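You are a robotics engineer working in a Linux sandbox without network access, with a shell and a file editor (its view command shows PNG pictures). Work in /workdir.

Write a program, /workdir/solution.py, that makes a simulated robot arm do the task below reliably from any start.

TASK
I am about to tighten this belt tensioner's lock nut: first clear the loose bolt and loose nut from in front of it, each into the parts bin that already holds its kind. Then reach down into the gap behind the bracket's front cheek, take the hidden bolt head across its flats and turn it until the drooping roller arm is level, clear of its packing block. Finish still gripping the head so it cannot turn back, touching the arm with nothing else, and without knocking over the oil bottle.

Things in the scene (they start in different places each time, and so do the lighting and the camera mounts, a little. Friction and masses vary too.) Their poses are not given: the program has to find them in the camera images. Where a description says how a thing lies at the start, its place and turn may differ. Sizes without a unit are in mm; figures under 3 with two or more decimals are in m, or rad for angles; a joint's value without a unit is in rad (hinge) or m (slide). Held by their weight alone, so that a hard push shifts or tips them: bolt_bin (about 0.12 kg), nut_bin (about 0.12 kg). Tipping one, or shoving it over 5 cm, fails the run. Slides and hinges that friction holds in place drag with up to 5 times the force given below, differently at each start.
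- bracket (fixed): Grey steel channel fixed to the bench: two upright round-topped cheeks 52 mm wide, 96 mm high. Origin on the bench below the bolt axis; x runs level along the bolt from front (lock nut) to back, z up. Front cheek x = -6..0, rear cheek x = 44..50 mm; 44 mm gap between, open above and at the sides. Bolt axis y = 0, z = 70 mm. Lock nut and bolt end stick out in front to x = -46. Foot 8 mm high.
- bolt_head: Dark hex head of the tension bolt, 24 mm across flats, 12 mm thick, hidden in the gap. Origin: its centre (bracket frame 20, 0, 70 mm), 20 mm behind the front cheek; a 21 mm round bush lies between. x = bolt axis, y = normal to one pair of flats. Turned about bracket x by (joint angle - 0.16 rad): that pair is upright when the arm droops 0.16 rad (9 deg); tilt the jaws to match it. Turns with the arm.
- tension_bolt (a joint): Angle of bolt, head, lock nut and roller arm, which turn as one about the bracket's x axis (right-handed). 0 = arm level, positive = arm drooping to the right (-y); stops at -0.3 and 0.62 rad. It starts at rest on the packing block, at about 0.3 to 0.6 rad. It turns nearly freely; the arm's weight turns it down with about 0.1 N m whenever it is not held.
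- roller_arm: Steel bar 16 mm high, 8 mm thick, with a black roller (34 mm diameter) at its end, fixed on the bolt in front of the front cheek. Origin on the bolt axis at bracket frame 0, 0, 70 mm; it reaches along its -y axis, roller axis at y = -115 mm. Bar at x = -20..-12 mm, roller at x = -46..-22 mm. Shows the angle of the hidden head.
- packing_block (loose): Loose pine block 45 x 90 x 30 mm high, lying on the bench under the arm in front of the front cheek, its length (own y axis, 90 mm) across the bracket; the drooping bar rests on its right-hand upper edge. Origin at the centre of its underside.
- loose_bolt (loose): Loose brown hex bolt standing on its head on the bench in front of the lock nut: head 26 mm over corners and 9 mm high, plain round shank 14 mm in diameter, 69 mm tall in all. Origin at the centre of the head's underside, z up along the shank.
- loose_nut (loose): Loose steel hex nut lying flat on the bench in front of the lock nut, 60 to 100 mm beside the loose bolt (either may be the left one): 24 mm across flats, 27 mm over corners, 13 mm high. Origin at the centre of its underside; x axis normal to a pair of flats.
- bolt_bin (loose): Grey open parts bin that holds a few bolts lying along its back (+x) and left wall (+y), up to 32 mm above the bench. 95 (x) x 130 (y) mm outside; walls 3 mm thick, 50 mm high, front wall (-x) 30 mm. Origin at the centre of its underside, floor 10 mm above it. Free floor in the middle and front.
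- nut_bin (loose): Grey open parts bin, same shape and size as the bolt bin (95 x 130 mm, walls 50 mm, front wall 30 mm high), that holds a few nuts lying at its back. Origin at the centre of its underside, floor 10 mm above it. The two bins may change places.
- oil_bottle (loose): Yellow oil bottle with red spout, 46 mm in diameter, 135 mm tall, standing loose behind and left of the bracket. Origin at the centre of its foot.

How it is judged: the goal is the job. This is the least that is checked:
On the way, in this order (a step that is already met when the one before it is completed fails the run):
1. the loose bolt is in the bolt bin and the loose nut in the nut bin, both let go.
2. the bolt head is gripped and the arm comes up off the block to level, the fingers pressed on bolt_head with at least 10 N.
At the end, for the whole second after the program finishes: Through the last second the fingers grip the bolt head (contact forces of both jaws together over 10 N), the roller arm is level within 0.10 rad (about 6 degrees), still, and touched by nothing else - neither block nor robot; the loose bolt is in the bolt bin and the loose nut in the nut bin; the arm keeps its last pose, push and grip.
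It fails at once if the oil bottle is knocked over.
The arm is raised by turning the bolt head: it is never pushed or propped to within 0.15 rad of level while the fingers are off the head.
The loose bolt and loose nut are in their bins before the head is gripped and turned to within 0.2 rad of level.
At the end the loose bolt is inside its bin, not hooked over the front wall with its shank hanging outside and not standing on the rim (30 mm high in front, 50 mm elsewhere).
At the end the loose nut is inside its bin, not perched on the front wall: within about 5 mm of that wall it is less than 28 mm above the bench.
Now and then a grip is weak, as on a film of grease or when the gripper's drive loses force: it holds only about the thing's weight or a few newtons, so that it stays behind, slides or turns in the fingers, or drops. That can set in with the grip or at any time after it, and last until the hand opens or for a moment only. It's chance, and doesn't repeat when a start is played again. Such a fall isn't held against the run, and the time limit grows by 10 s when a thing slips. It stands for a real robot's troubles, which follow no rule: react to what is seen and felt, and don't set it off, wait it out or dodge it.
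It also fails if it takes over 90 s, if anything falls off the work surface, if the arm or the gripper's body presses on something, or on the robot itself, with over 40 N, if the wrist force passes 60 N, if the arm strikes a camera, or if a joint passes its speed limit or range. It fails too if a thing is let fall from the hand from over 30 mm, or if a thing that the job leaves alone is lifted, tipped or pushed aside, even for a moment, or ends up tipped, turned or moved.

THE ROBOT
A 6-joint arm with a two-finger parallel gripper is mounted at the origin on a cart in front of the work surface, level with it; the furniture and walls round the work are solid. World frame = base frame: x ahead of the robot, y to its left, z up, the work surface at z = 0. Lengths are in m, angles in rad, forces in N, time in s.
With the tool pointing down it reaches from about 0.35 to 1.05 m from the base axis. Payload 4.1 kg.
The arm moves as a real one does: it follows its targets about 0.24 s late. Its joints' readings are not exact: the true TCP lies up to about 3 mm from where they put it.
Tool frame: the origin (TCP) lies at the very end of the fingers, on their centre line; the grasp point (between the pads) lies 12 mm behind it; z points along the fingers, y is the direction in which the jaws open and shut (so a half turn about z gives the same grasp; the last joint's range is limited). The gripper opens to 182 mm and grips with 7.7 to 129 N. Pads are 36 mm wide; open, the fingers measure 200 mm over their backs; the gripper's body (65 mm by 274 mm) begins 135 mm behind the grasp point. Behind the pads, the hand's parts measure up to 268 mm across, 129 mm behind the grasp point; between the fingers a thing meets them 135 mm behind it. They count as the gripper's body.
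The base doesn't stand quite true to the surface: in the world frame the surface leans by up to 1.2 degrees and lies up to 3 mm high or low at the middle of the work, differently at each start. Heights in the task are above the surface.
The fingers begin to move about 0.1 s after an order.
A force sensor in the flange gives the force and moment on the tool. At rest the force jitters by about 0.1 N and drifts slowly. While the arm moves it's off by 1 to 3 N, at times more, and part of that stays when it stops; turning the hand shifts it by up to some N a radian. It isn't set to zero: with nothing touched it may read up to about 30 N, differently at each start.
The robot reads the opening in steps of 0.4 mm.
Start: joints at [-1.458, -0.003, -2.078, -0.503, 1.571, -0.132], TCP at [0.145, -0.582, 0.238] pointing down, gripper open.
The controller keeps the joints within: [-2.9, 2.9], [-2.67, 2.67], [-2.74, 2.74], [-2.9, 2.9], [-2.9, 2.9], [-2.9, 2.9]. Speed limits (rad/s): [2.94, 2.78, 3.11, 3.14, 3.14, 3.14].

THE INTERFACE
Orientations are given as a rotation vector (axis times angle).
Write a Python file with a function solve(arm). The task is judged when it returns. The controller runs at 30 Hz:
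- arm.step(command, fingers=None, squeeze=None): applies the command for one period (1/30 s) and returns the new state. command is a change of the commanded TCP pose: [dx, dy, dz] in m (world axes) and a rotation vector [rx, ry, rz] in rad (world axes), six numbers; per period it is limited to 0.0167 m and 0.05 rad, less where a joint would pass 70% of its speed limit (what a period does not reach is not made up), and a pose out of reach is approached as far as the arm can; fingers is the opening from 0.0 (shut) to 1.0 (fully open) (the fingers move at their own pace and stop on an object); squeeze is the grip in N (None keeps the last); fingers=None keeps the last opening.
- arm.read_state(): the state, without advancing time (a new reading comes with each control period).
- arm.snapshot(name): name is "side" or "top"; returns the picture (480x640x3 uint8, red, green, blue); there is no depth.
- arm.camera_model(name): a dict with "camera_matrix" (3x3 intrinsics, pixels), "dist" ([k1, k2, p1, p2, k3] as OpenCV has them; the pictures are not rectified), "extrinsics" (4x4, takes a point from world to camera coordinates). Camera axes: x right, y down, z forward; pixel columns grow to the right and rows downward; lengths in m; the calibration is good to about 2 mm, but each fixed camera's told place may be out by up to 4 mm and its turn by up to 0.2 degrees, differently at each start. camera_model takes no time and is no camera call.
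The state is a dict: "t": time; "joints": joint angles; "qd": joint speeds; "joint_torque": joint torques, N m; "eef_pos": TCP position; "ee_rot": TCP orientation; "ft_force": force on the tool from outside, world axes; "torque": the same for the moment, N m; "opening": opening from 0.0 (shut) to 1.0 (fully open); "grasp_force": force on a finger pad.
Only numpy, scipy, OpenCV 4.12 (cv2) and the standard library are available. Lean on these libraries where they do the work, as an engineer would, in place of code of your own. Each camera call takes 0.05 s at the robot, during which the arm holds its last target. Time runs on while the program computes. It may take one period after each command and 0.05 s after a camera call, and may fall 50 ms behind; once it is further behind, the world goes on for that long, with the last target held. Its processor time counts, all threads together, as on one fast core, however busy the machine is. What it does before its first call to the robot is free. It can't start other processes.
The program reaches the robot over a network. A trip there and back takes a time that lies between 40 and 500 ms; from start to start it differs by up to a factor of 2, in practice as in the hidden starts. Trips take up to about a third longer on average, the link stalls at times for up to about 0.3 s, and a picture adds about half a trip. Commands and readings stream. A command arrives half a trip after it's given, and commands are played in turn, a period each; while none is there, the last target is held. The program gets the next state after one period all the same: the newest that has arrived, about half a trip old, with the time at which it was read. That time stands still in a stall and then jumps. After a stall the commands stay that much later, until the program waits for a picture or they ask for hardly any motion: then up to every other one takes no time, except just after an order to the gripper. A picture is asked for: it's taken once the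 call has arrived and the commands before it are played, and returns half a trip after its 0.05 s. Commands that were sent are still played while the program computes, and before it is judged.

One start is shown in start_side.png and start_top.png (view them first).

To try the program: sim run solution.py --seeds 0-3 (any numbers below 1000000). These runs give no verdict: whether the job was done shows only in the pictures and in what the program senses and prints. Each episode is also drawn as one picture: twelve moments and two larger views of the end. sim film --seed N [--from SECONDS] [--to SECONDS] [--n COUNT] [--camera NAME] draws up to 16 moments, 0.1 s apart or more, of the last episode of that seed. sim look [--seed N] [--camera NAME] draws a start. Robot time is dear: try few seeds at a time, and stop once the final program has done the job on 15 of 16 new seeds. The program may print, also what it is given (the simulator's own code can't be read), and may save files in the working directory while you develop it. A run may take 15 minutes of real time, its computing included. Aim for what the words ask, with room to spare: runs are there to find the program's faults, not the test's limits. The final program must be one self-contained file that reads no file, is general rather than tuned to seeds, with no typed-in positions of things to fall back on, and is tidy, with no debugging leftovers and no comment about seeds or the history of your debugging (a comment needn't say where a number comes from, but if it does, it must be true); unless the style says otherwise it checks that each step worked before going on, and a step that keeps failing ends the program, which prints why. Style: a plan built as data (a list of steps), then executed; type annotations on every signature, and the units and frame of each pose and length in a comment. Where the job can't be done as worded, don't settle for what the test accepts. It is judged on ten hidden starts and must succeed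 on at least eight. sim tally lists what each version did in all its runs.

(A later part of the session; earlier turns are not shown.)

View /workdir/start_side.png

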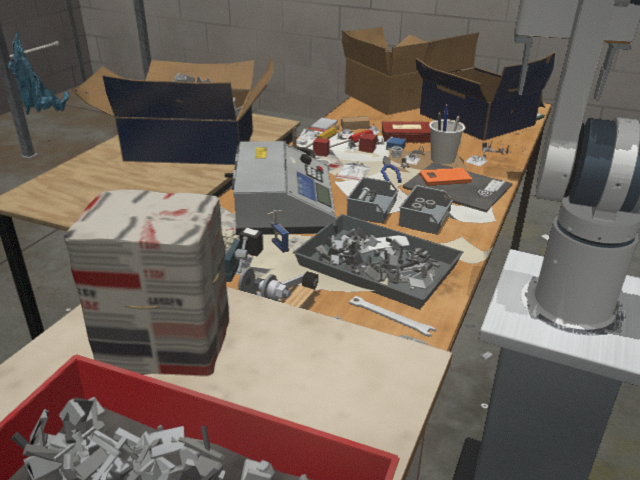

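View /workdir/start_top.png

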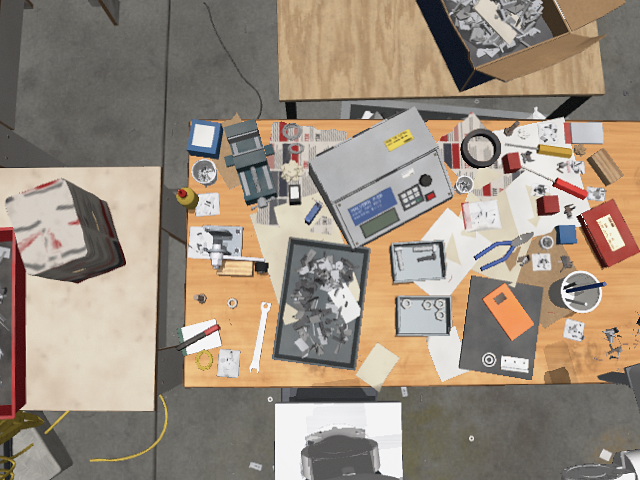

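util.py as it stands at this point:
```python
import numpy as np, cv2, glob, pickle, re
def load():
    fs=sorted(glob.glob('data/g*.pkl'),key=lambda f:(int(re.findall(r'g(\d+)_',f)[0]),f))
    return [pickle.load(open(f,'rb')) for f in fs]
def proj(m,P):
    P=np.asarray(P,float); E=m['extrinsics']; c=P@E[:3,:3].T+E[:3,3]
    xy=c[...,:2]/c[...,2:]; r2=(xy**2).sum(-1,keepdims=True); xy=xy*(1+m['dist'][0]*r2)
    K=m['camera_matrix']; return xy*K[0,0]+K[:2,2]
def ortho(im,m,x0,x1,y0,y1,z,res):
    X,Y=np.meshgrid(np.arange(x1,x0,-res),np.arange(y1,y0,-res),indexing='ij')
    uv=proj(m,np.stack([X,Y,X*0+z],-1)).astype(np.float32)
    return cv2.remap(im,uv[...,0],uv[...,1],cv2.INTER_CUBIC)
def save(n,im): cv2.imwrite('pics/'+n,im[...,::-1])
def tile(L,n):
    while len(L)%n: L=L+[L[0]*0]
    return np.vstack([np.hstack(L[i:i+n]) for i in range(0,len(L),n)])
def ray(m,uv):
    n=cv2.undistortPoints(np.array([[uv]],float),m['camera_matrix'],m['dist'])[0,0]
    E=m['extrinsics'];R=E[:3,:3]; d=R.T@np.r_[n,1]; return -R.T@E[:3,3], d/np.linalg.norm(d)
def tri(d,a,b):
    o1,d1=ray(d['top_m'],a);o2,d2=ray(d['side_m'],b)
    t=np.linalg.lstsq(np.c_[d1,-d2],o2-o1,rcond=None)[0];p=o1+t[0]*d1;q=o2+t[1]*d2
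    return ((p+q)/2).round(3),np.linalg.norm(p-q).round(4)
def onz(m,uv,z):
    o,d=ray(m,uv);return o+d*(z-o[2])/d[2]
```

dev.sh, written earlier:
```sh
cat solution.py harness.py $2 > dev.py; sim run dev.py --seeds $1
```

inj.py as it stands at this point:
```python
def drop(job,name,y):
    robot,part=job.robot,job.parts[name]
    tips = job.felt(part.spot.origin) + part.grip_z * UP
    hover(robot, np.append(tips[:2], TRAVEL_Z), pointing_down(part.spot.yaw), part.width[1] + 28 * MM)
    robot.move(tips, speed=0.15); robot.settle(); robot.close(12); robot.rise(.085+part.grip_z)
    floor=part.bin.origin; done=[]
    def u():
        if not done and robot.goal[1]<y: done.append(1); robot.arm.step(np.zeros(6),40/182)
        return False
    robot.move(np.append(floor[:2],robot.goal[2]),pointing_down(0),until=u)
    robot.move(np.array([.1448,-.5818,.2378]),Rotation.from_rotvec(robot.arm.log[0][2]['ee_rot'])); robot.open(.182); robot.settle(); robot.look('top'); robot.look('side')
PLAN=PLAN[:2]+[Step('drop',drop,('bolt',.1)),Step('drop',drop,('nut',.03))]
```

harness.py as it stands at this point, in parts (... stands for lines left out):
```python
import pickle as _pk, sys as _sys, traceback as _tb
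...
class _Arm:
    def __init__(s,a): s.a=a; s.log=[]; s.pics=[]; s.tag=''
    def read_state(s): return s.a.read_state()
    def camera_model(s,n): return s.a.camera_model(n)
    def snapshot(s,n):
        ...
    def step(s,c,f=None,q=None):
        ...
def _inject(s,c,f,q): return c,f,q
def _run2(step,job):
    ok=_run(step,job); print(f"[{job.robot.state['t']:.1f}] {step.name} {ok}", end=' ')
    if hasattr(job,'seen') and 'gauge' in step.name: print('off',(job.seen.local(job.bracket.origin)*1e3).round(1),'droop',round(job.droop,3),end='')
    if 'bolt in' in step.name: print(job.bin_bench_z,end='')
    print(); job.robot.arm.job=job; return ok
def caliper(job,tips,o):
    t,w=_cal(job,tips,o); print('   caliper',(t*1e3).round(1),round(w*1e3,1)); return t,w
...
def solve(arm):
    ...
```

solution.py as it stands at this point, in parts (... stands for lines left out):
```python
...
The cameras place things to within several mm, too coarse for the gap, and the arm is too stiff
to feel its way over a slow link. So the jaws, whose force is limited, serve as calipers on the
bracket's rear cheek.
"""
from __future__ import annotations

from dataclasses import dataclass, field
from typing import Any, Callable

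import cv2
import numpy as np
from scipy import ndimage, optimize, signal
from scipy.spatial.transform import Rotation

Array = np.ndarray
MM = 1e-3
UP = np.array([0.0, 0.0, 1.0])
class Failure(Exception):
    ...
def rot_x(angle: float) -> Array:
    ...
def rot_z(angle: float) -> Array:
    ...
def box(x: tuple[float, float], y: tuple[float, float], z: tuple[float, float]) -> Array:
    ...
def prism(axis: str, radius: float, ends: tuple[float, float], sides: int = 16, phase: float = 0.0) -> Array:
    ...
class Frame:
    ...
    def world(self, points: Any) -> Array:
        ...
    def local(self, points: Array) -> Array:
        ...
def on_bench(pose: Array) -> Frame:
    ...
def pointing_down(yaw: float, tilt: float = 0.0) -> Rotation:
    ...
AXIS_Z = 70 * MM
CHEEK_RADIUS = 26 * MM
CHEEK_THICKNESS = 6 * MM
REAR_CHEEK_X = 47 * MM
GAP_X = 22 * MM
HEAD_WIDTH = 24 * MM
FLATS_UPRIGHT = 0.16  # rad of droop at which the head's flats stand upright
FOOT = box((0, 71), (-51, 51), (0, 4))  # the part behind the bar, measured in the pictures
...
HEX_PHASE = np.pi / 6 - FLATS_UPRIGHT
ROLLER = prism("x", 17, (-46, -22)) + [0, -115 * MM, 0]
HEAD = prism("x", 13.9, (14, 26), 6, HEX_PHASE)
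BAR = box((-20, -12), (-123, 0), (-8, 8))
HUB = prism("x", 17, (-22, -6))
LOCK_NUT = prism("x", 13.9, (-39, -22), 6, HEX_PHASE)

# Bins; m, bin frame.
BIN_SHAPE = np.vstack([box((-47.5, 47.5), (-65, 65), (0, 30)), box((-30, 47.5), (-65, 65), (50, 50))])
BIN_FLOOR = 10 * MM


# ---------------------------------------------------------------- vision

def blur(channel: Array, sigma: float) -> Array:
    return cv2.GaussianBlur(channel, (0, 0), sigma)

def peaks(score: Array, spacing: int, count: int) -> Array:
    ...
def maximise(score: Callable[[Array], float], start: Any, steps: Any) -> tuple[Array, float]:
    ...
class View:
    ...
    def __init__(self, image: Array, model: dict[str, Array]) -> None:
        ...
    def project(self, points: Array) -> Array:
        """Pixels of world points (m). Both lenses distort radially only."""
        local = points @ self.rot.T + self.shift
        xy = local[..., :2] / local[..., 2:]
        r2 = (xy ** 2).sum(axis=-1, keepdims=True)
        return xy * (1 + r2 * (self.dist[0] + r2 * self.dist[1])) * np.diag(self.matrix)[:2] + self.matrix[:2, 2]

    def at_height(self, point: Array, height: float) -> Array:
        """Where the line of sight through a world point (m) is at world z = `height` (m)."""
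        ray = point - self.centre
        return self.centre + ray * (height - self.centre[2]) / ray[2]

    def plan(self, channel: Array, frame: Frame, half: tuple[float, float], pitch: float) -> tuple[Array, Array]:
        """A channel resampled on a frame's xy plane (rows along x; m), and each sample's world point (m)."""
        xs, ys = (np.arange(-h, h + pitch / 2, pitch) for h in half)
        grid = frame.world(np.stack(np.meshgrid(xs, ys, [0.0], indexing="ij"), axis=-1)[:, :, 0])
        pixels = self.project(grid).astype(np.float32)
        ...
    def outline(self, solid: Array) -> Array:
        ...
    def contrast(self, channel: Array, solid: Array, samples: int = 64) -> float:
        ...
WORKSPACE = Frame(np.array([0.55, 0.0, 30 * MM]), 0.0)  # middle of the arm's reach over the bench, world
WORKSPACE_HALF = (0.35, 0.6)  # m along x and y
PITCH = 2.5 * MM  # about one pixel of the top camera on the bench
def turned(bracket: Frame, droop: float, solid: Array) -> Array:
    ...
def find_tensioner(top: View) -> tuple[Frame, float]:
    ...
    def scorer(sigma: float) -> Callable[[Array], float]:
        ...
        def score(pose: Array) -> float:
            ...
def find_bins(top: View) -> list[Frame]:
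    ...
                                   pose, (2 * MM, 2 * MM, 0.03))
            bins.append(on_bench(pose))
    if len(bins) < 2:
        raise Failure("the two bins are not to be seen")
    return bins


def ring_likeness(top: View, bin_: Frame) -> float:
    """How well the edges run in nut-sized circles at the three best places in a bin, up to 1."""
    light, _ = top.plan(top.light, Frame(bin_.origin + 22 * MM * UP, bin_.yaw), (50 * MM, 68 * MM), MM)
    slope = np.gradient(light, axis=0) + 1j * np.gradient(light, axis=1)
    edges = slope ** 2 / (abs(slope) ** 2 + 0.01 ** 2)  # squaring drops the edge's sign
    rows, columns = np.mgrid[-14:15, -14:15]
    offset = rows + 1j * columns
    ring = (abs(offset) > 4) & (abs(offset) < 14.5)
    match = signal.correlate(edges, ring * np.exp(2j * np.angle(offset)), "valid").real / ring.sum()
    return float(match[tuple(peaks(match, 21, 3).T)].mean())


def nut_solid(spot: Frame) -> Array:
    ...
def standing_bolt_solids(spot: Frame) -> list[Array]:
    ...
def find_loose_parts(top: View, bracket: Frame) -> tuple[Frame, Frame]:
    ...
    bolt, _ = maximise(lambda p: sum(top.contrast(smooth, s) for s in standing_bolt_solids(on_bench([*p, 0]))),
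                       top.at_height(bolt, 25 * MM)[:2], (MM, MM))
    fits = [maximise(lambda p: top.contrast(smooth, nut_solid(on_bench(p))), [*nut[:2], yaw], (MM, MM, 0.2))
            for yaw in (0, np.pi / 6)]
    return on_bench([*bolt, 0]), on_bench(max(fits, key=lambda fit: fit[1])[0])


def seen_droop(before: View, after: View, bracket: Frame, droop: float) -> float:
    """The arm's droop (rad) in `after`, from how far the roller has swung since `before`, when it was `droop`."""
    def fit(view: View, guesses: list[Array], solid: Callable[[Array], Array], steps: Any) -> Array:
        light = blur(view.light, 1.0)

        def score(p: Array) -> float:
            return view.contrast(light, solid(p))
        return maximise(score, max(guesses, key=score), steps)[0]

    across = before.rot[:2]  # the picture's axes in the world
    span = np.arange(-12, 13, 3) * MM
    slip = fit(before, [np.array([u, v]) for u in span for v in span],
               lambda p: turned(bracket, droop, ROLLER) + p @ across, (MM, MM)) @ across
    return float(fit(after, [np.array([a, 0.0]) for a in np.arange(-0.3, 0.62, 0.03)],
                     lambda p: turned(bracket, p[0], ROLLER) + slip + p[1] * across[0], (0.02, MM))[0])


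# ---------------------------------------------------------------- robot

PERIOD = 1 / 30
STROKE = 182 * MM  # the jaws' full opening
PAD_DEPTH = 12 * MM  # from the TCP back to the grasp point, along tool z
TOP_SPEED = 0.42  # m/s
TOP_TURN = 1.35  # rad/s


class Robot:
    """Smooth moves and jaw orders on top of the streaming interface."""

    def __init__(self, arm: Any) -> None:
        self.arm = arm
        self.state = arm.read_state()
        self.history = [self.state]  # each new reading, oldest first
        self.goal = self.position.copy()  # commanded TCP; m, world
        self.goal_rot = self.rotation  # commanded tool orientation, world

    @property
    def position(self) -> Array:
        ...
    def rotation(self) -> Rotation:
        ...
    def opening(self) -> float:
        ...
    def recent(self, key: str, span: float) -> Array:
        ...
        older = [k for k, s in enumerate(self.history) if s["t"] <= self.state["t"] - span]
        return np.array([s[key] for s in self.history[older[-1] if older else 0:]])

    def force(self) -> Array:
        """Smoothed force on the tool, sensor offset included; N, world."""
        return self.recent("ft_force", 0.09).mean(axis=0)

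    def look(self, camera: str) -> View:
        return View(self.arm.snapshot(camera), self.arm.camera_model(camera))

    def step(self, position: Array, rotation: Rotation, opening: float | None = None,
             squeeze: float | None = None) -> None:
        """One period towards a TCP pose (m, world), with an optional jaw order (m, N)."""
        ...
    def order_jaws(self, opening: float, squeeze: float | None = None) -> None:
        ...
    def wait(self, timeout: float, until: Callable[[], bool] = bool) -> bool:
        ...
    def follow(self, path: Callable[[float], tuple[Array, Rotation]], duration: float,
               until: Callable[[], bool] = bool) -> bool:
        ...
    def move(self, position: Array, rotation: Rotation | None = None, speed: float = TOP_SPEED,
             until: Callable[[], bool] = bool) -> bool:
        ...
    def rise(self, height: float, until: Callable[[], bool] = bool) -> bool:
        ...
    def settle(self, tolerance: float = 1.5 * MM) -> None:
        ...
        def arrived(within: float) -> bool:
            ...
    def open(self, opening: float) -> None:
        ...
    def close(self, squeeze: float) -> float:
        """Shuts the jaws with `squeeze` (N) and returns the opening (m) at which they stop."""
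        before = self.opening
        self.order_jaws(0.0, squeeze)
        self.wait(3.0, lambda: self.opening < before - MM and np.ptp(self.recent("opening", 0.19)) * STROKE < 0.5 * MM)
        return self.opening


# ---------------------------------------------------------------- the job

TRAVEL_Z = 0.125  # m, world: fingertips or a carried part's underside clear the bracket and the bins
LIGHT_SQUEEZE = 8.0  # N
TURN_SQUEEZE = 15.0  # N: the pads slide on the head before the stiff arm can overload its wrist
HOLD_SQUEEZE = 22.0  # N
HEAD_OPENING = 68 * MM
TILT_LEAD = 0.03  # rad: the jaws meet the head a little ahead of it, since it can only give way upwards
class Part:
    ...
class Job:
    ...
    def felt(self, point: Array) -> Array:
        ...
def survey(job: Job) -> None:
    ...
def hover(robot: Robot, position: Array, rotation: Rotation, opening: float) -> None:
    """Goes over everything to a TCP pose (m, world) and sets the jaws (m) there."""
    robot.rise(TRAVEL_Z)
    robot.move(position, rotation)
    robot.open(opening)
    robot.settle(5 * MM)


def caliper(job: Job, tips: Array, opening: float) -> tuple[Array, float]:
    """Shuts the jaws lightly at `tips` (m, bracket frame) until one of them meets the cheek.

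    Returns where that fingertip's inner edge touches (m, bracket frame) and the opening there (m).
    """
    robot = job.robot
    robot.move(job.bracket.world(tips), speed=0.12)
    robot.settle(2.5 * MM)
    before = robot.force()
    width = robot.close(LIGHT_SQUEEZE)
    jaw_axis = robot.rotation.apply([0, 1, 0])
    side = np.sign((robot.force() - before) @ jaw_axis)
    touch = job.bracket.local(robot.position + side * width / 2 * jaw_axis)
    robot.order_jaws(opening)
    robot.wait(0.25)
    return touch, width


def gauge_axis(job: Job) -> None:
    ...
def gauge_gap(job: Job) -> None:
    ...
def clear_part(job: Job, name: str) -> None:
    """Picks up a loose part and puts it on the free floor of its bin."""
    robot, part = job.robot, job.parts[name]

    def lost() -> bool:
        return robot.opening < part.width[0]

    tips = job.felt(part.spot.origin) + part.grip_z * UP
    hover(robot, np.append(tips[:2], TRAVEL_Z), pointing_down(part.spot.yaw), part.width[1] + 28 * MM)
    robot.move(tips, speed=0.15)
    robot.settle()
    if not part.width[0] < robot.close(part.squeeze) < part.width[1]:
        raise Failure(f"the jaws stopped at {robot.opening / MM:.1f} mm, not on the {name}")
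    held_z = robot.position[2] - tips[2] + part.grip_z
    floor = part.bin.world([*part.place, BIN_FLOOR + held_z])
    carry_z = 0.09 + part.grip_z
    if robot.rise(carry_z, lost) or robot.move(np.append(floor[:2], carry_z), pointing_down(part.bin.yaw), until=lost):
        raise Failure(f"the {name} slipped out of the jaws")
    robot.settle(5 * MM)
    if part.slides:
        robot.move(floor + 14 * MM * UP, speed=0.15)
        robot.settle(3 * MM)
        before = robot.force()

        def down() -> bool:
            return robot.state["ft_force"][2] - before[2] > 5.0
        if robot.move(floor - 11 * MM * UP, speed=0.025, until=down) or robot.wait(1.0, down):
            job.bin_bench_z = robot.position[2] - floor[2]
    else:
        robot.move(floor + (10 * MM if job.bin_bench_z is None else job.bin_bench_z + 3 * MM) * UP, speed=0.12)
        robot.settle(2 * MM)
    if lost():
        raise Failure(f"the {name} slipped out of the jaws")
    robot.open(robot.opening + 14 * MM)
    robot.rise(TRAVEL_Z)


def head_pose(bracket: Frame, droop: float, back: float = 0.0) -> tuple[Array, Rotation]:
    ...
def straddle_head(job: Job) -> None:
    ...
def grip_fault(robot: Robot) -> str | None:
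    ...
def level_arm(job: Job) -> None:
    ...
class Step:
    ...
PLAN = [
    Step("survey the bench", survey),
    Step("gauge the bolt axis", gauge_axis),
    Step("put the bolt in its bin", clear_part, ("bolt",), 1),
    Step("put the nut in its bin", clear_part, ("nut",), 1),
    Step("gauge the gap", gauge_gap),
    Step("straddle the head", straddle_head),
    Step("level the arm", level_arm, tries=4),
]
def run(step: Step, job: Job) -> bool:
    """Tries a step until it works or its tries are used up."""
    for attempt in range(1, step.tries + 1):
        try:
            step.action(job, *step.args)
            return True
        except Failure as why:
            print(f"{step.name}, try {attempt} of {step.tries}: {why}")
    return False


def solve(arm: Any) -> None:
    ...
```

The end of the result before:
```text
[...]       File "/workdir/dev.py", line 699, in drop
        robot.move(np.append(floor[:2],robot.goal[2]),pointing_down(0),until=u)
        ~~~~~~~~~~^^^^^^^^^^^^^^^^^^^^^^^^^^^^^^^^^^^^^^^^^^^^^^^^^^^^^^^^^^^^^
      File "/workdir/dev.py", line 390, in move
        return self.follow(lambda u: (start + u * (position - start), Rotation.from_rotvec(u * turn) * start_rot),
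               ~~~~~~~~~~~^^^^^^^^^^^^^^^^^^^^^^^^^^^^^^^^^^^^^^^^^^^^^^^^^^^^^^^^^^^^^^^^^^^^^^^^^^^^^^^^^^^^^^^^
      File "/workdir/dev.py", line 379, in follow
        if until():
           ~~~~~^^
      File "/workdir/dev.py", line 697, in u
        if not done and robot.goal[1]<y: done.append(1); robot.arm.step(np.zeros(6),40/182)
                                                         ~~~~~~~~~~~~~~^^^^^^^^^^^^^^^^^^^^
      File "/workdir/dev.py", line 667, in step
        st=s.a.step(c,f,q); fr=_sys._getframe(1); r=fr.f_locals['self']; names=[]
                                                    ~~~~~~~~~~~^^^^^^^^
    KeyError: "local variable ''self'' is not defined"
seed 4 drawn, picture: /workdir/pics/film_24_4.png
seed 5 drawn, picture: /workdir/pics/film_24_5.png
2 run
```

```bash
cd /workdir; sed -i 's|robot.arm.step(np.zeros(6),40/182)|robot.order_jaws(.04)|' inj.py; sh dev.sh 4 inj.py | tail -8
```

```text
       caliper [ 43.3 -26.9  60.9] 51.9
       caliper [ 42.5 -19.8  87.5] 37.8
    [9.6] gauge the bolt axis True off [-0.  -0.9 -0.4] droop 0.434
    [20.2] drop True 
    [32.3] drop True 
    Done: parts in their bins, arm held level.
seed 4 drawn, picture: /workdir/pics/film_25_4.png
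1 run
```

```bash
cd /workdir; cat > t5.py <<'E'
from util import *
from solution import *
import sys
P=pickle.load(open(f'logs/{sys.argv[1]}.pkl','rb'))['pics']
L=[]
for n in('top','side'):
  V=[View(*p[2:]) for p in P if p[0]==n]
  cr=(lambda im:im[200:390,180:470]) if n=='top' else (lambda im:im[170:360,210:500])
  for v in V[1:3]:
    d=np.dstack([128+200*(v.light-V[0].light),128+600*(v.warmth-V[0].warmth),128+0*v.light])
    L+=[cv2.resize(np.clip(cr(x),0,255).astype('uint8'),None,fx=3,fy=3,interpolation=cv2.INTER_CUBIC) for x in (v.image,d)] if v is V[1:3][-1] else []
save('a.png',tile(L,2))
E
python3 t5.py 81940
```

View /workdir/pics/a.png

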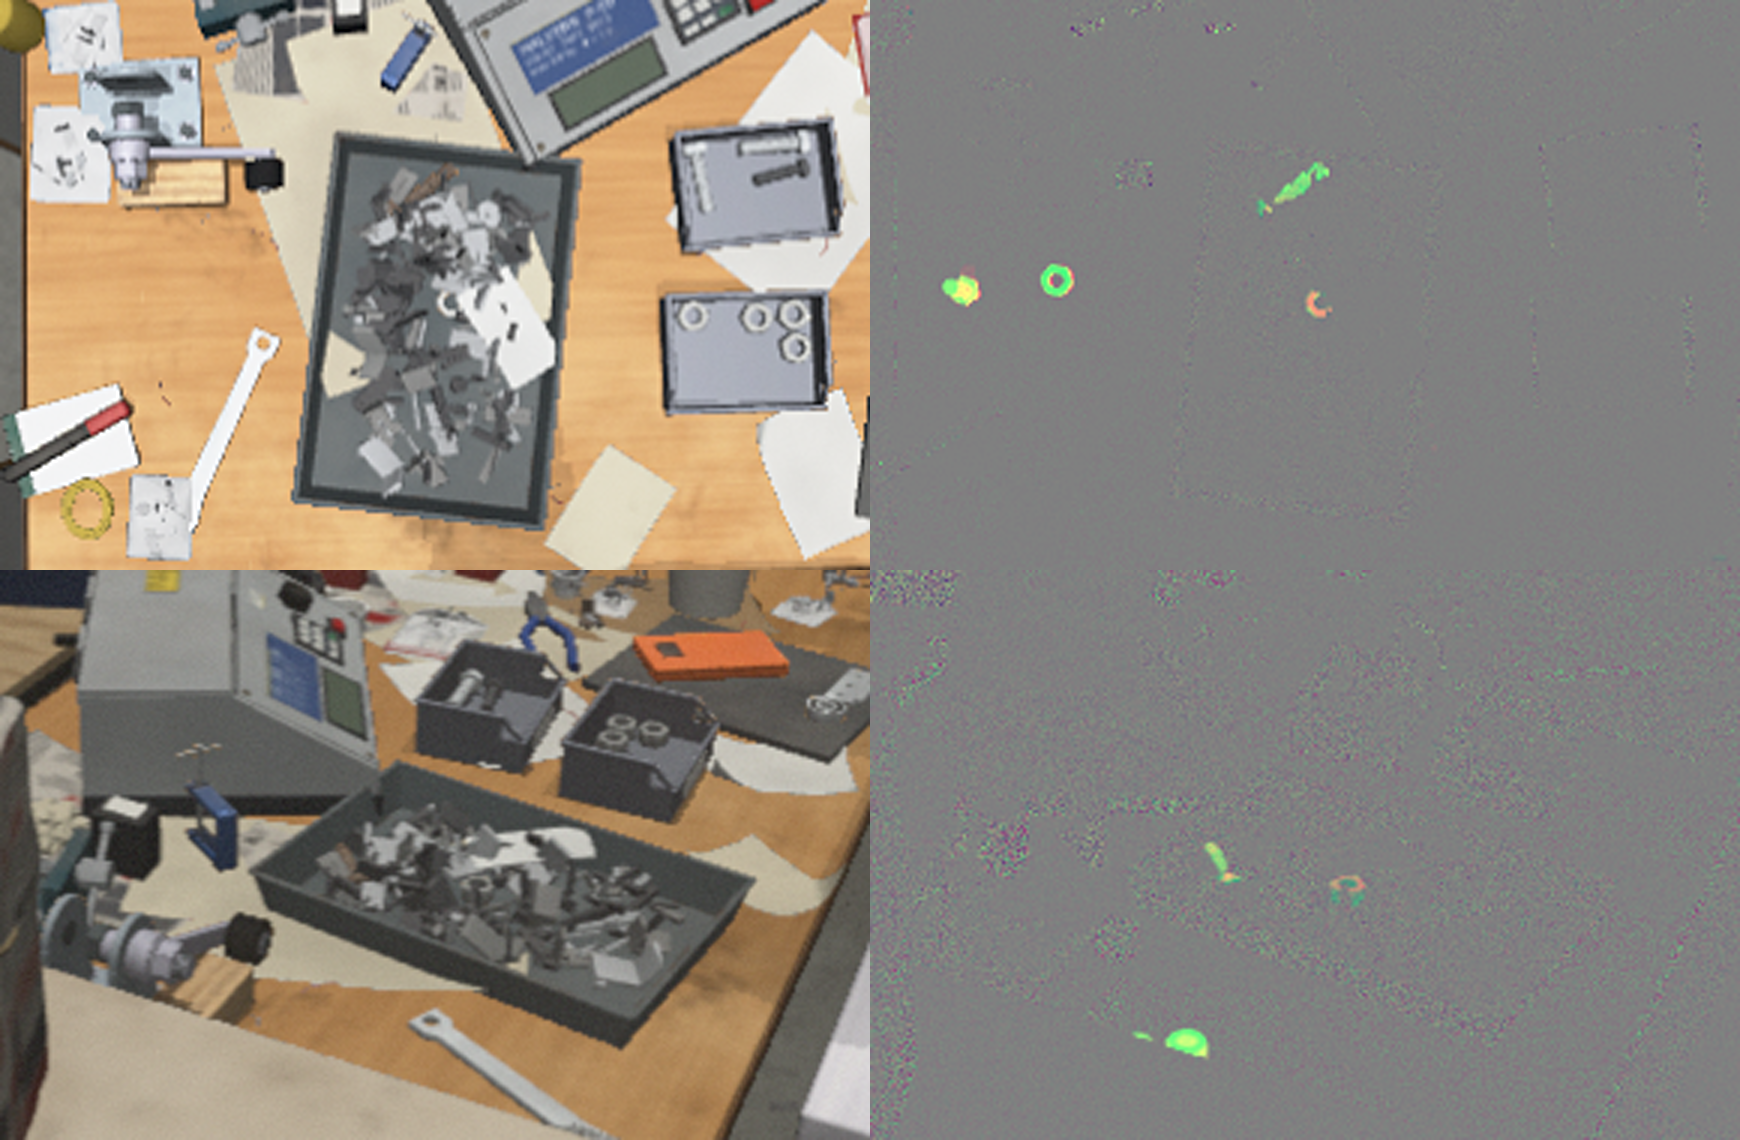

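```bash
cd /workdir; python3 - <<'E'
from util import *
P=pickle.load(open('logs/81940.pkl','rb'))['pics']
d={'top_m':P[0][3],'side_m':P[1][3]}
f=lambda a,b:print(tri(d,(np.array(a)-[870,0]+.5)/3-.5+[180,200],(np.array(b)-[870,570]+.5)/3-.5+[210,170]))
f((1321,303),(1347,884));f((1056,280),(1186,1040));f((1318,170),(1213,848));f((1264,207),(1230,878))
f((338+870,133),(253+870,872));f((295+870,498),(622+870,1018));f((545+870,527),(754+870,882))
E
```

```text
(array([0.42 , 0.03 , 0.017]), np.float64(0.006))
(array([0.445, 0.252, 0.015]), np.float64(0.004))
(array([0.531, 0.029, 0.014]), np.float64(0.0042))
(array([0.499, 0.075, 0.023]), np.float64(0.0004))
(array([0.562, 0.12 , 0.034]), np.float64(0.002))
(array([0.266, 0.164, 0.039]), np.float64(0.0084))
(array([ 0.234, -0.04 ,  0.037]), np.float64(0.0043))
```

```bash
cd /workdir; python3 - <<'E'
s=open('solution.py').read()
def rep(a,b):
    global s
    assert s.count(a)==1,(a,s.count(a)); s=s.replace(a,b)
def between(a,b,new):
    global s
    i=s.index(a); j=s.index(b,i) if b else len(s); s=s[:i]+new+s[j:]
rep('''BIN_FLOOR = 10 * MM
''','''BIN_HALF = np.array([47.5, 65]) * MM
BIN_FLOOR = 10 * MM

# Loose parts as convex pieces; m, from the middle of the underside. The lying bolt has its head towards -x.
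NUT = [prism("z", 13.7, (0, 13), 6)]
STANDING_BOLT = [prism("z", 12.2, (0, 9)), prism("z", 7, (9, 69))]
LYING_BOLT = [prism("x", 12.2, (-34.5, -25.5)) + 12 * MM * UP, prism("x", 7, (-25.5, 34.5)) + 9.5 * MM * UP]
''')
rep('''    def at_height(self, point: Array, height: float) -> Array:
        """Where the line of sight through a world point (m) is at world z = `height` (m)."""
        ray = point - self.centre
        return self.centre + ray * (height - self.centre[2]) / ray[2]
''','''    def at_height(self, points: Array, height: float) -> Array:
        """Where the lines of sight through world points (m) are at world z = `height` (m)."""
        rays = points - self.centre
        return self.centre + rays * (height - self.centre[2]) / rays[..., 2:]
''')
between('def ring_likeness','def seen_droop','''def ring_map(top: View, bin_: Frame) -> Array:
    """How well the edges run in nut-sized circles about each place in a bin, up to 1."""
    light, _ = top.plan(top.light, Frame(bin_.origin + 22 * MM * UP, bin_.yaw), (50 * MM, 68 * MM), MM)
    slope = np.gradient(light, axis=0) + 1j * np.gradient(light, axis=1)
    edges = slope ** 2 / (abs(slope) ** 2 + 0.01 ** 2)  # squaring drops the edge's sign
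    rows, columns = np.mgrid[-14:15, -14:15]
    offset = rows + 1j * columns
    ring = (abs(offset) > 4) & (abs(offset) < 14.5)
    return signal.correlate(edges, ring * np.exp(2j * np.angle(offset)), "valid").real / ring.sum()


def nut_likeness(top: View, bin_: Frame) -> float:
    """How much the three roundest things in a bin look like nuts."""
    rings = ring_map(top, bin_)
    return float(rings[tuple(peaks(rings, 21, 3).T)].mean())


def nut_arrived(before: View, after: View, bin_: Frame) -> bool:
    """Whether a bin holds a ring that it did not hold before."""
    return bool((ring_map(after, bin_) - ndimage.maximum_filter(ring_map(before, bin_), 7)).max() > 0.15)


def bolt_arrived(before: View, after: View, bin_: Frame) -> bool:
    """Whether something brown is new in a bin, and nothing new hangs out over its front wall."""
    rim = Frame(bin_.origin + 30 * MM * UP, bin_.yaw)
    change, grid = after.plan(blur(after.warmth - before.warmth, 0.7), rim, (70 * MM, 62 * MM), MM)
    x = rim.local(grid)[..., 0]
    inside, in_front = (change > 0.08) & (abs(x) < 44 * MM), (abs(change) > 0.08) & (x < -52 * MM)
    return bool(inside.sum() > 200 and in_front.sum() < 60)  # in square mm


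def fit_nut(top: View, channel: Array, guess: Array) -> Frame:
    """The nut's frame, flats facing its y, from a channel that is low on the nut and a guess (m, world)."""
    fits = [maximise(lambda p: top.contrast(channel, on_bench(p).world(NUT[0])), [*guess[:2], yaw], (MM, MM, 0.2))
            for yaw in (0, np.pi / 6)]
    return on_bench(max(fits, key=lambda fit: fit[1])[0])


def find_loose_parts(top: View, bracket: Frame) -> tuple[Frame, Frame]:
    """The standing bolt and the nut: small islands on the wood in front of the lock nut, the bolt the browner."""
    area = Frame(bracket.world([-140 * MM, 0, 10 * MM]), bracket.yaw)
    warmth, grid = top.plan(top.warmth, area, (100 * MM, 130 * MM), MM)
    labels, count = ndimage.label(warmth < 0.7 * np.percentile(warmth, 65))
    islands = []
    for mask in (labels == k for k in range(1, count + 1)):
        points = grid[ndimage.binary_fill_holes(mask)]
        centre = points.mean(axis=0)
        if 330 < len(points) < 900 and np.linalg.norm(points - centre, axis=1).max() < 24 * MM:
            islands.append((np.median(warmth[mask]), centre))
    pairs = [(a, b) for a in islands for b in islands
             if a[0] > b[0] + 0.03 and 45 * MM < np.linalg.norm(a[1] - b[1]) < 125 * MM]
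    if not pairs:
        raise Failure("the loose bolt and nut are not to be seen in front of the lock nut")
    (_, bolt), (_, nut) = min(pairs, key=lambda p: np.linalg.norm((p[0][1] + p[1][1]) / 2 - area.origin))
    smooth = blur(top.warmth, 0.7)
    bolt, _ = maximise(lambda p: sum(top.contrast(smooth, on_bench([*p, 0]).world(s)) for s in STANDING_BOLT),
                       top.at_height(bolt, 25 * MM)[:2], (MM, MM))
    return on_bench([*bolt, 0]), fit_nut(top, smooth, nut)


def part_evidence(before: View, after: View, start: Frame, brown: bool) -> Array:
    """Per pixel, 0..1: new since `before`, or at the part's `start`, and of the part's colour, brown or grey."""
    change = abs(blur(after.light - before.light, 0.6)) / 0.2 + abs(blur(after.warmth - before.warmth, 0.6)) / 0.1
    new = np.clip(1.5 * change - 0.5, 0, 1)
    rim = after.outline(start.world(prism("z", 20, (0, 69 if brown else 13))))
    cv2.fillConvexPoly(new, np.int32(rim.round()), 1.0)
    warmth = blur(after.warmth, 0.5)
    return new * ((warmth > 0.07) & (warmth < 0.23) if brown else warmth < 0.09)


def best_cover(top: View, evidence: Array, area: Frame, shapes: list[tuple[list[Array], float]]) -> tuple[int, Frame]:
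    """Which shape (convex pieces in m, yaw in rad) covers the evidence about `area` best, and its frame."""
    pitch, reach = 1.5 * MM, 32
    wide, grid = top.plan(evidence, area, (0.25, 0.42), PITCH)
    near = Frame(grid[tuple(peaks(blur(wide, 4), 3, 1)[0])], 0.0)
    close, grid = top.plan(evidence, near, (60 * pitch, 60 * pitch), pitch)
    covers = []
    for index, (pieces, yaw) in enumerate(shapes):
        mask = np.zeros((2 * reach + 1, 2 * reach + 1), np.float32)
        for piece in pieces:
            corners = near.local(top.at_height(on_bench([*near.origin[:2], yaw]).world(piece), near.origin[2]))
            cv2.fillConvexPoly(mask, cv2.convexHull(np.int32((corners[:, 1::-1] / pitch + reach).round())), 1.0)
        cover = blur(cv2.filter2D(close - 0.25, -1, mask), 1.0) * (pitch / MM) ** 2
        covers.append((cover.max(), index, on_bench([*grid[tuple(peaks(cover, 3, 1)[0])][:2], yaw])))
    score, index, spot = max(covers, key=lambda c: c[0])
    if score < 30:
        raise Failure("the part is nowhere to be seen")
    return index, spot


''')
rep('''"""The arm's droop (rad) in `after`, from how far the roller has swung since `before`, when it was `droop`."""''',
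    '''"""The arm's droop (rad) in `after`, roughly, from the roller's swing since `before`, when it was `droop`."""''')
rep('''        self.goal_rot = self.rotation  # commanded tool orientation, world
''','''        self.goal_rot = self.rotation  # commanded tool orientation, world
        self.home = self.goal, self.goal_rot  # the start pose, which leaves the cameras a clear view
''')
rep('''    def look(self''','''    def squeezes(self, squeeze: float) -> bool:
        """Whether the pads press with about the `squeeze` (N) ordered."""
        return bool(self.recent("grasp_force", 0.09).mean() > 0.65 * squeeze)

    def look(self''')
rep('''def caliper(''','''def XXcaliper(''')
between('# ---------------------------------------------------------------- the job',None,'''    def hover(self, position: Array, rotation: Rotation, opening: float) -> None:
        """Goes over everything to a TCP pose (m, world) and sets the jaws (m) there."""
        self.rise(TRAVEL_Z)
        self.move(position, rotation)
        self.open(opening)
        self.settle(5 * MM)


# ---------------------------------------------------------------- the job

LIGHT_SQUEEZE = 8.0  # N
TURN_SQUEEZE = 15.0  # N: the pads slide on the head before the stiff arm can overload its wrist
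HOLD_SQUEEZE = 22.0  # N
HEAD_OPENING = 68 * MM  # wider than the cheeks
TILT_LEAD = 0.03  # rad: the jaws meet the head a little ahead of it, since it can only give way upwards
CARRY_Z = 85 * MM  # world: underside of a carried part
JAWS_ALONG_X = np.pi / 2  # rad: this yaw keeps the wide hand off the raised table to the left of the bench


@dataclass(frozen=True)
class Hold:
    """How a loose part is held and put down."""
    width: tuple[float, float]  # m, range of the opening on the part
    grip_z: float  # m, fingertips above its underside
    squeeze: float  # N
    place: Frame  # in the bin frame: the free floor, and the hand's yaw over it
    release: float  # m by which the jaws open there


UPRIGHT_BOLT_HOLD = Hold((11 * MM, 17 * MM), 44 * MM, 12.0, on_bench([-19 * MM, 12 * MM, 0]), 14 * MM)
LYING_BOLT_HOLD = Hold((13 * MM, 27 * MM), 6.5 * MM, 25.0, on_bench([-21.5 * MM, 0, JAWS_ALONG_X]), 6 * MM)
NUT_HOLD = Hold((21 * MM, 30 * MM), 5 * MM, 14.0, on_bench([-14 * MM, 8 * MM, 0]), 14 * MM)


@dataclass
class Part:
    """A loose part. Its frames are in the world as the top camera has it."""
    start: Frame
    spot: Frame  # the middle of its underside now; the jaws are to close along y
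    bin: Frame
    hold: Hold
    arrived: Callable[[View, View, Frame], bool]
    fallen: bool = False  # it has left its start for a place of unknown height
    binned: bool = False


@dataclass
class Job:
    """What is known about the scene."""
    robot: Robot
    top: View = field(init=False)  # the pictures at the start
    side: View = field(init=False)
    seen: Frame = field(init=False)  # the bracket in the world as the top camera has it
    bracket: Frame = field(init=False)  # the bracket in the world as the arm's readings have it
    droop: float = field(init=False)  # rad, the arm on its block
    parts: dict[str, Part] = field(default_factory=dict)
    bin_floor_z: float | None = None  # m, world; known once a bin's floor has been felt

    def felt(self, point: Array) -> Array:
        """A world point (m) from the top camera's terms into the arm's."""
        return point + self.bracket.origin - self.seen.origin


def flats_nearest_x(nut: Frame) -> list[Frame]:
    """The nut's three grips, those with the jaws nearest to world x first."""
    turns = (nut.yaw + np.arange(3) * np.pi / 3) % np.pi
    return [Frame(nut.origin, yaw) for yaw in sorted(turns, key=lambda yaw: abs(yaw - JAWS_ALONG_X))]


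def survey(job: Job) -> None:
    """Finds everything in the pictures while the arm is out of the way."""
    job.top, job.side = job.robot.look("top"), job.robot.look("side")
    job.seen, job.droop = find_tensioner(job.top)
    job.bracket = job.seen
    bolt_bin, nut_bin = sorted(find_bins(job.top), key=lambda b: nut_likeness(job.top, b))
    bolt, nut = find_loose_parts(job.top, job.seen)
    job.parts = {"bolt": Part(bolt, Frame(bolt.origin, JAWS_ALONG_X), bolt_bin, UPRIGHT_BOLT_HOLD, bolt_arrived),
                 "nut": Part(nut, flats_nearest_x(nut)[0], nut_bin, NUT_HOLD, nut_arrived)}


def caliper(job: Job, tips: Array, opening: float, size: float | None = None) -> tuple[Array, float]:
    """Shuts the jaws lightly from `opening` (m) at `tips` (m, bracket frame) until one of them meets the cheek.

    Returns where that fingertip's inner edge touches (m, bracket frame) and the opening there (m).
    The reading is checked against the cheek's `size` (m), if that is known.
    """
    robot = job.robot
    robot.move(job.bracket.world(tips), speed=0.12)
    robot.settle(2.5 * MM)
    before = robot.force()
    width = robot.close(LIGHT_SQUEEZE)
    jaw_axis = robot.rotation.apply([0, 1, 0])
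    push = (robot.force() - before) @ jaw_axis
    touch = job.bracket.local(robot.position + np.sign(push) * width / 2 * jaw_axis)
    robot.order_jaws(opening)
    robot.wait(0.25)
    if size is not None and not size - 2 * MM < width < opening - 2 * MM:
        raise Failure(f"the jaws stopped at {width / MM:.1f} mm, not on the rear cheek")
    if size is not None and width > size + MM and abs(push) < 2.0:
        raise Failure("the touch was too weak to tell which jaw met the cheek")
    return touch, width


def gauge_axis(job: Job) -> None:
    """Finds the bolt axis in y and z from the rear cheek's straight sides and a chord of its round top."""
    opening, x = 78 * MM, REAR_CHEEK_X - 4 * MM
    job.robot.order_jaws(opening)
    job.robot.hover(job.bracket.world([x, 0, TRAVEL_Z]), pointing_down(job.bracket.yaw), opening)
    touch, _ = caliper(job, np.array([x, 0, AXIS_Z - 10 * MM]), opening, 2 * CHEEK_RADIUS)
    y, height = touch[1] - np.sign(touch[1]) * CHEEK_RADIUS, AXIS_Z + 17 * MM
    for _ in range(4):
        touch, width = caliper(job, np.array([x, y, height]), opening)
        above_axis = np.sqrt(max(CHEEK_RADIUS ** 2 - (touch[1] - y) ** 2, 0))
        if width < 20 * MM:
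            height -= 8 * MM
        elif above_axis < 12 * MM:
            height += 8 * MM
        else:
            job.bracket = Frame(job.bracket.world([0, y, touch[2] - above_axis - AXIS_Z]), job.bracket.yaw)
            return
    raise Failure("the top of the rear cheek is not where it was seen")


def gauge_gap(job: Job) -> None:
    """Finds the gap along the bolt by pinching the top of the rear cheek."""
    opening, bracket = 40 * MM, job.bracket
    job.robot.hover(bracket.world([REAR_CHEEK_X, 0, TRAVEL_Z]), pointing_down(bracket.yaw + JAWS_ALONG_X), opening)
    touch, _ = caliper(job, np.array([REAR_CHEEK_X, 0, AXIS_Z + 20 * MM]), opening, CHEEK_THICKNESS)
    offset = touch[0] - REAR_CHEEK_X
    job.bracket = Frame(bracket.world([offset - np.sign(offset) * CHEEK_THICKNESS / 2, 0, 0]), bracket.yaw)


def feel_down(robot: Robot, hold: Hold, opening: float) -> None:
    """Steps down until the jaws catch a part's top, then far enough for a grip; leaves them at `opening` (m)."""
    for _ in range(6):
        caught = robot.close(LIGHT_SQUEEZE) > hold.width[0]
        robot.order_jaws(opening)
        robot.wait(0.25)
        robot.move(robot.goal - (3.5 if caught else 3.0) * MM * UP)
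        robot.open(opening)
        robot.settle()
        if caught:
            return
    raise Failure("there is nothing between the jaws")


def pick(job: Job, part: Part) -> None:
    """Takes hold of a part where it stands or lies."""
    robot, hold = job.robot, part.hold
    tips = job.felt(part.spot.origin) + hold.grip_z * UP
    opening = NUT_HOLD.width[1] + 16 * MM if hold is NUT_HOLD else 36 * MM
    tilt = 0.0
    if hold is LYING_BOLT_HOLD and job.seen.local(part.spot.origin)[1] > -70 * MM:
        tilt = 0.1 * np.cos(part.spot.yaw)  # lifts the hand's left end over the raised table
    robot.hover(np.append(tips[:2], TRAVEL_Z), pointing_down(part.spot.yaw, tilt), opening)
    unsure = part.fallen and hold is not UPRIGHT_BOLT_HOLD
    robot.move(tips + unsure * 6 * MM * UP, speed=0.15)
    robot.settle()
    if unsure:
        feel_down(robot, hold, opening)
    for _ in range(3):
        if not hold.width[0] < robot.close(hold.squeeze) < hold.width[1]:
            raise Failure(f"the jaws stopped at {robot.opening / MM:.1f} mm, not on the part")
        if robot.squeezes(hold.squeeze):
            return
        robot.open(opening)
    raise Failure("the grip stays weak")


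def put_down(job: Job, part: Part) -> None:
    """Carries the part in the jaws to its bin and lets it go on the free floor."""
    robot, hold = job.robot, part.hold
    held_at = robot.position[2] - job.bracket.origin[2] if not part.fallen else hold.grip_z  # m above its underside

    def lost() -> bool:
        return robot.opening < hold.width[0] - 3 * MM

    def down() -> bool:
        return robot.state["ft_force"][2] - free[2] > 5.0

    floor = np.append(job.felt(part.bin.world(hold.place.origin))[:2], BIN_FLOOR + held_at)
    over = np.append(floor[:2], CARRY_Z + held_at)
    if robot.rise(over[2], lost) or robot.move(over, pointing_down(part.bin.yaw + hold.place.yaw), until=lost):
        raise Failure("the part slipped out of the jaws")
    robot.settle(5 * MM)
    if lost():
        raise Failure("the part slipped out of the jaws")
    if hold is UPRIGHT_BOLT_HOLD:  # its shank slides up between the pads, so it can be set down by feel
        robot.move(floor + 14 * MM * UP, speed=0.15, until=lost)
        robot.settle(3 * MM)
        free = robot.force()
        if not lost() and (robot.move(floor - 12 * MM * UP, speed=0.025, until=down) or robot.wait(1.0, down)):
            job.bin_floor_z = min(robot.position[2] - held_at, BIN_FLOOR + 10 * MM)
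    else:
        gap = 13 * MM if job.bin_floor_z is None else job.bin_floor_z - BIN_FLOOR + 4 * MM
        robot.move(floor + gap * UP, speed=0.12, until=lost)
        robot.settle(2 * MM)
    if lost():
        raise Failure("the part slipped out of the jaws")
    robot.open(robot.opening + hold.release)


def clear_part(job: Job, name: str) -> None:
    """Moves a loose part into its bin and looks that it is there."""
    robot, part = job.robot, job.parts[name]
    if part.binned:
        return
    pick(job, part)
    put_down(job, part)
    robot.rise(TRAVEL_Z)
    aside = job.bracket.world([-90 * MM, -30 * MM, TRAVEL_Z])
    robot.move(aside, pointing_down(JAWS_ALONG_X if name == "bolt" else job.bracket.yaw))
    part.binned = part.arrived(job.top, robot.look("top"), part.bin)
    if not part.binned:
        raise Failure(f"the {name} is not seen in its bin")


def rectangle(frame: Frame, half: Any) -> tuple[Any, ...]:
    """OpenCV's rotated rectangle (mm, degrees, world) about a frame, with half sides in m."""
    return tuple(frame.origin[:2] / MM), tuple(2 * np.array(half) / MM), np.degrees(frame.yaw)


def fingers_fit(job: Job, spot: Frame) -> bool:
    """Whether the open fingers at a spot stay off the bins and the tensioner with its block."""
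    tensioner = rectangle(Frame(job.seen.world([7 * MM, -40 * MM, 0]), job.seen.yaw), (64 * MM, 92 * MM))
    fingers = rectangle(spot, (19 * MM, 31 * MM))
    return all(cv2.rotatedRectangleIntersection(fingers, thing)[0] == cv2.INTERSECT_NONE
               for thing in [tensioner] + [rectangle(part.bin, BIN_HALF) for part in job.parts.values()])


def find_again(job: Job) -> None:
    """After a mishap, goes back to the start pose and finds the loose parts by what has changed in the picture."""
    robot = job.robot
    if robot.opening > 5 * MM:
        robot.open(robot.opening + 6 * MM)
    robot.hover(*robot.home, STROKE)
    top = robot.look("top")
    bolt = job.parts["bolt"]
    for part in (p for p in job.parts.values() if not p.binned):
        evidence = part_evidence(job.top, top, part.start, brown=part is bolt)
        area = Frame((part.start.origin + part.bin.origin) / 2 + 10 * MM * UP, 0.0)
        if part is bolt:
            shapes = [(STANDING_BOLT, JAWS_ALONG_X)] + [(LYING_BOLT, a) for a in np.arange(48) * np.pi / 24]
            index, spot = best_cover(top, evidence, area, shapes)
            pieces, part.hold = shapes[index][0], LYING_BOLT_HOLD if index else UPRIGHT_BOLT_HOLD
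            grips = [Frame(spot.world([2 * MM * (index > 0), 0, 0]), (spot.yaw + 0.6) % np.pi - 0.6)]
        else:
            cv2.fillConvexPoly(evidence, np.int32(top.outline(bolt.bin.world(BIN_SHAPE))), 0.0)
            pieces, spot = NUT, best_cover(top, evidence, area, [(NUT, 0.0)])[1]
            grips = flats_nearest_x(fit_nut(top, -blur(evidence, 0.7), spot.origin))
        part.binned = bool((abs(part.bin.local(spot.world(np.vstack(pieces)))[:, :2]) < BIN_HALF + 4 * MM).all())
        part.fallen = part.hold is LYING_BOLT_HOLD or np.linalg.norm(spot.origin - part.start.origin) > 30 * MM
        grips = [grip for grip in grips if fingers_fit(job, grip)]
        if grips:
            part.spot = grips[0]
        elif not part.binned:
            raise Failure("a part has fallen where the fingers cannot get at it")


def head_pose(bracket: Frame, droop: float, back: float = 0.0) -> tuple[Array, Rotation]:
    """TCP pose (m, world) for the head's flats at `droop` (rad), drawn `back` (m) along the fingers."""
    rotation = pointing_down(bracket.yaw, droop - FLATS_UPRIGHT)
    return bracket.world([GAP_X, 0, AXIS_Z]) + rotation.apply([0, 0, PAD_DEPTH - back]), rotation


def straddle_head(job: Job) -> None:
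    """Comes down on both sides of the head, outside the cheeks, so that only the jaws move into the gap."""
    robot, droop = job.robot, job.droop - TILT_LEAD
    robot.hover(*head_pose(job.bracket, droop, 64 * MM), HEAD_OPENING)
    robot.move(*head_pose(job.bracket, droop), speed=0.08)
    robot.settle(MM)


def check_grip(robot: Robot, squeeze: float, play: float) -> None:
    """Fails unless the jaws press on the head with `squeeze` (N), within `play` (m) of lying on its flats."""
    if abs(robot.opening - HEAD_WIDTH) > play:
        raise Failure(f"the jaws are {robot.opening / MM:.1f} mm apart, not flat on the head")
    if not robot.squeezes(squeeze):
        raise Failure("the grip on the head is weak")


def level_arm(job: Job) -> None:
    """Grips the head and turns it until the arm is level.

    With the jaws flat on the head, the hand's tilt gives the arm's angle; the picture confirms that it came along.
    """
    robot, start = job.robot, job.droop - TILT_LEAD
    robot.close(TURN_SQUEEZE)
    check_grip(robot, TURN_SQUEEZE, 2.2 * MM)
    robot.follow(lambda u: head_pose(job.bracket, start * (1 - u)), 2.5)
    robot.order_jaws(0.0, HOLD_SQUEEZE)
    robot.wait(0.4)
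    droop = seen_droop(job.side, robot.look("side"), job.seen, job.droop)
    robot.wait(0.2)
    check_grip(robot, HOLD_SQUEEZE, 0.9 * MM)
    if (robot.rotation * robot.goal_rot.inv()).magnitude() > 0.03 or abs(droop) > 0.15:
        raise Failure(f"the arm has not come level: it is seen at {droop:+.2f} rad")


def let_head_go(job: Job) -> None:
    """Lays the arm back on its block and opens the jaws for a fresh grip."""
    robot, start = job.robot, job.droop - TILT_LEAD
    if (robot.goal_rot * head_pose(job.bracket, start)[1].inv()).magnitude() > 0.01:
        robot.order_jaws(0.0, TURN_SQUEEZE)
        robot.follow(lambda u: head_pose(job.bracket, start * u), 2.0)
        robot.wait(0.3)
    robot.open(HEAD_OPENING)
    robot.settle(MM)


# ---------------------------------------------------------------- the plan

@dataclass(frozen=True)
class Step:
    name: str
    action: Callable[[Job], None]  # raises Failure unless its own check passes
    tries: int = 2
    recover: Callable[[Job], None] | None = None  # comes before each further try


PLAN = [
    Step("survey the bench", survey),
    Step("gauge the bolt axis", gauge_axis, 3),
    Step("gauge the gap", gauge_gap, 3),
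    Step("put the bolt in its bin", partial(clear_part, name="bolt"), 4, find_again),
    Step("put the nut in its bin", partial(clear_part, name="nut"), 4, find_again),
    Step("straddle the head", straddle_head),
    Step("level the arm", level_arm, 4, let_head_go),
]


def run(step: Step, job: Job) -> bool:
    """Tries a step until it works or its tries are used up."""
    ready = True
    for attempt in range(1, step.tries + 1):
        try:
            if not ready and step.recover:
                step.recover(job)
            step.action(job)
            return True
        except Failure as why:
            print(f"{step.name}, try {attempt} of {step.tries}: {why}")
            ready = False
    return False


def solve(arm: Any) -> None:
    job = Job(Robot(arm))
    for step in PLAN:
        if not run(step, job):
            print(f"Stopped: could not {step.name}.")
            return
    print("Done: bolt and nut are in their bins, and the arm is held level by the bolt head.")
''')
rep("        return self.opening\n\n\n    def hover","        return self.opening\n\n    def hover")
rep('''TOP_TURN = 1.35  # rad/s
''','''TOP_TURN = 1.35  # rad/s
TRAVEL_Z = 0.125  # m, world: the fingertips clear the bracket, the bins and the bolt
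''')
rep("from typing","from functools import partial\nfrom typing")
rep('''    ready = True
    for attempt''','''    for attempt''');rep("if not ready and step.recover","if attempt > 1 and step.recover");rep("            ready = False\n","")
open('solution.py','w').write(s)
h=open('harness.py').read()
h=h.replace("def caliper(job,tips,o):\n    t,w=_cal(job,tips,o)","def caliper(job,tips,o,z=None):\n    t,w=_cal(job,tips,o,z)").replace("job.bin_bench_z","job.bin_floor_z").replace("print('   caliper',(t*1e3).round(1),round(w*1e3,1));","")
h=h.replace("if hasattr(job,'seen') and 'gauge' in step.name","if hasattr(job,'seen') and 'the gap' in step.name").replace("print(); job","print('|',end=' '); job")
h+='''
_sd=seen_droop; _fa=find_again
def seen_droop(*a):
    r=_sd(*a); print('seen',round(r,3),end=' '); return r
def find_again(job):
    try: _fa(job)
    finally: print('FOUND',[(n,p.spot.origin.round(3),round(p.spot.yaw,2),p.hold.grip_z,p.fallen,p.binned) for n,p in job.parts.items()])
PLAN=[Step(s.name,s.action,s.tries,find_again if s.recover is _fa else s.recover) for s in PLAN]
'''
open('harness.py','w').write(h)
E
cat > inj.py <<'E'
_DROPS={81940:{'bolt':.1,'nut':.03},82029:{'bolt':'lift','nut':'lift'},54522:{'bolt':.28,'nut':-.1},90483:{'bolt':-.17,'nut':.2}}
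def _inject(s,c,f,q):
    if not s.log or not hasattr(s,'job'): return c,f,q
    tag,g,st=s.log[-1]; D=_DROPS.get(s.key,{}); name='nut' if s.job.parts['bolt'].binned else 'bolt'
    if getattr(s,'n',0):
        s.n-=1
        if s.n==0: return c,0.,q
    elif 'put_down' in tag and name in D and (('rise' in tag and g[2]>.012+(.04 if name=='bolt' else 0)) if D[name]=='lift' else g[1]<D[name]):
        del D[name]; s.n=9; print('INJECT',name); return c,(st['opening']+.03),q
    return c,f,q
E
sh dev.sh 4-5 inj.py
```

```text
seed 4: ran (65.24 s, 0.68 s of it while the program computed)
  peaks (forces smoothed over 0.04 s; joint_speed as a share of its limit): {'wrist_N': 18.6, 'joint_speed': 0.61}
  printed:
    key 81940
    [0.0] survey the bench True | [9.5] gauge the bolt axis True | [14.4] gauge the gap True off [ 1.8 -0.9 -0.4] droop 0.434| INJECT bolt
    put the bolt in its bin, try 1 of 4: the part slipped out of the jaws
    FOUND [('bolt', array([0.41 , 0.053, 0.   ]), 0.65, 0.006500000000000001, True, False), ('nut', array([0.443, 0.252, 0.   ]), np.float64(1.36), 0.005, np.False_, False)]
    [38.6] put the bolt in its bin True None| put the nut in its bin, try 1 of 4: the part slipped out of the jaws
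    FOUND [('bolt', array([0.41 , 0.053, 0.   ]), 0.65, 0.006500000000000001, True, True), ('nut', array([0.439, 0.251, 0.   ]), np.float64(1.16), 0.005, np.False_, False)]
    INJECT nut
    put the nut in its bin, try 2 of 4: the part slipped out of the jaws
    FOUND [('bolt', array([0.41 , 0.053, 0.   ]), 0.65, 0.006500000000000001, True, True), ('nut', array([0.439, 0.251, 0.   ]), np.float64(1.16), 0.005, np.False_, False)]
    put the nut in its bin, try 3 of 4: the part is nowhere to be seen
    FOUND [('bolt', array([0.41 , 0.053, 0.   ]), 0.65, 0.006500000000000001, True, True), ('nut', array([0.439, 0.251, 0.   ]), np.float64(1.16), 0.005, np.False_, False)]
    put the nut in its bin, try 4 of 4: the jaws are blocked
    [63.8] put the nut in its bin False | Stopped: could not put the nut in its bin.
seed 5: ran (74.88 s, 0.7 s of it while the program computed)
  peaks (forces smoothed over 0.04 s; joint_speed as a share of its limit): {'wrist_N': 31.61, 'joint_speed': 0.45}
  printed:
    key 82029
    [0.0] survey the bench True | [9.5] gauge the bolt axis True | [14.2] gauge the gap True off [-2.8 -1.2  1.1] droop 0.44| INJECT bolt
    put the bolt in its bin, try 1 of 4: the part slipped out of the jaws
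    FOUND [('bolt', array([0.415, 0.327, 0.   ]), 1.57, 0.044, np.False_, False), ('nut', array([0.418, 0.253, 0.   ]), np.float64(1.1), 0.005, np.False_, False)]
    [40.5] put the bolt in its bin True 0.0014932016542493973| INJECT nut
    put the nut in its bin, try 1 of 4: the part slipped out of the jaws
    FOUND [('bolt', array([0.415, 0.327, 0.   ]), 1.57, 0.044, np.False_, True), ('nut', array([0.416, 0.253, 0.   ]), np.float64(1.14), 0.005, np.False_, False)]
    [65.2] put the nut in its bin True | [69.4] straddle the head True | seen 0.05 [73.4] level the arm True | Done: bolt and nut are in their bins, and the arm is held level by the bolt head.
seed 4 drawn, picture: /workdir/pics/film_27_4.png
seed 5 drawn, picture: /workdir/pics/film_27_5.png
2 run
```

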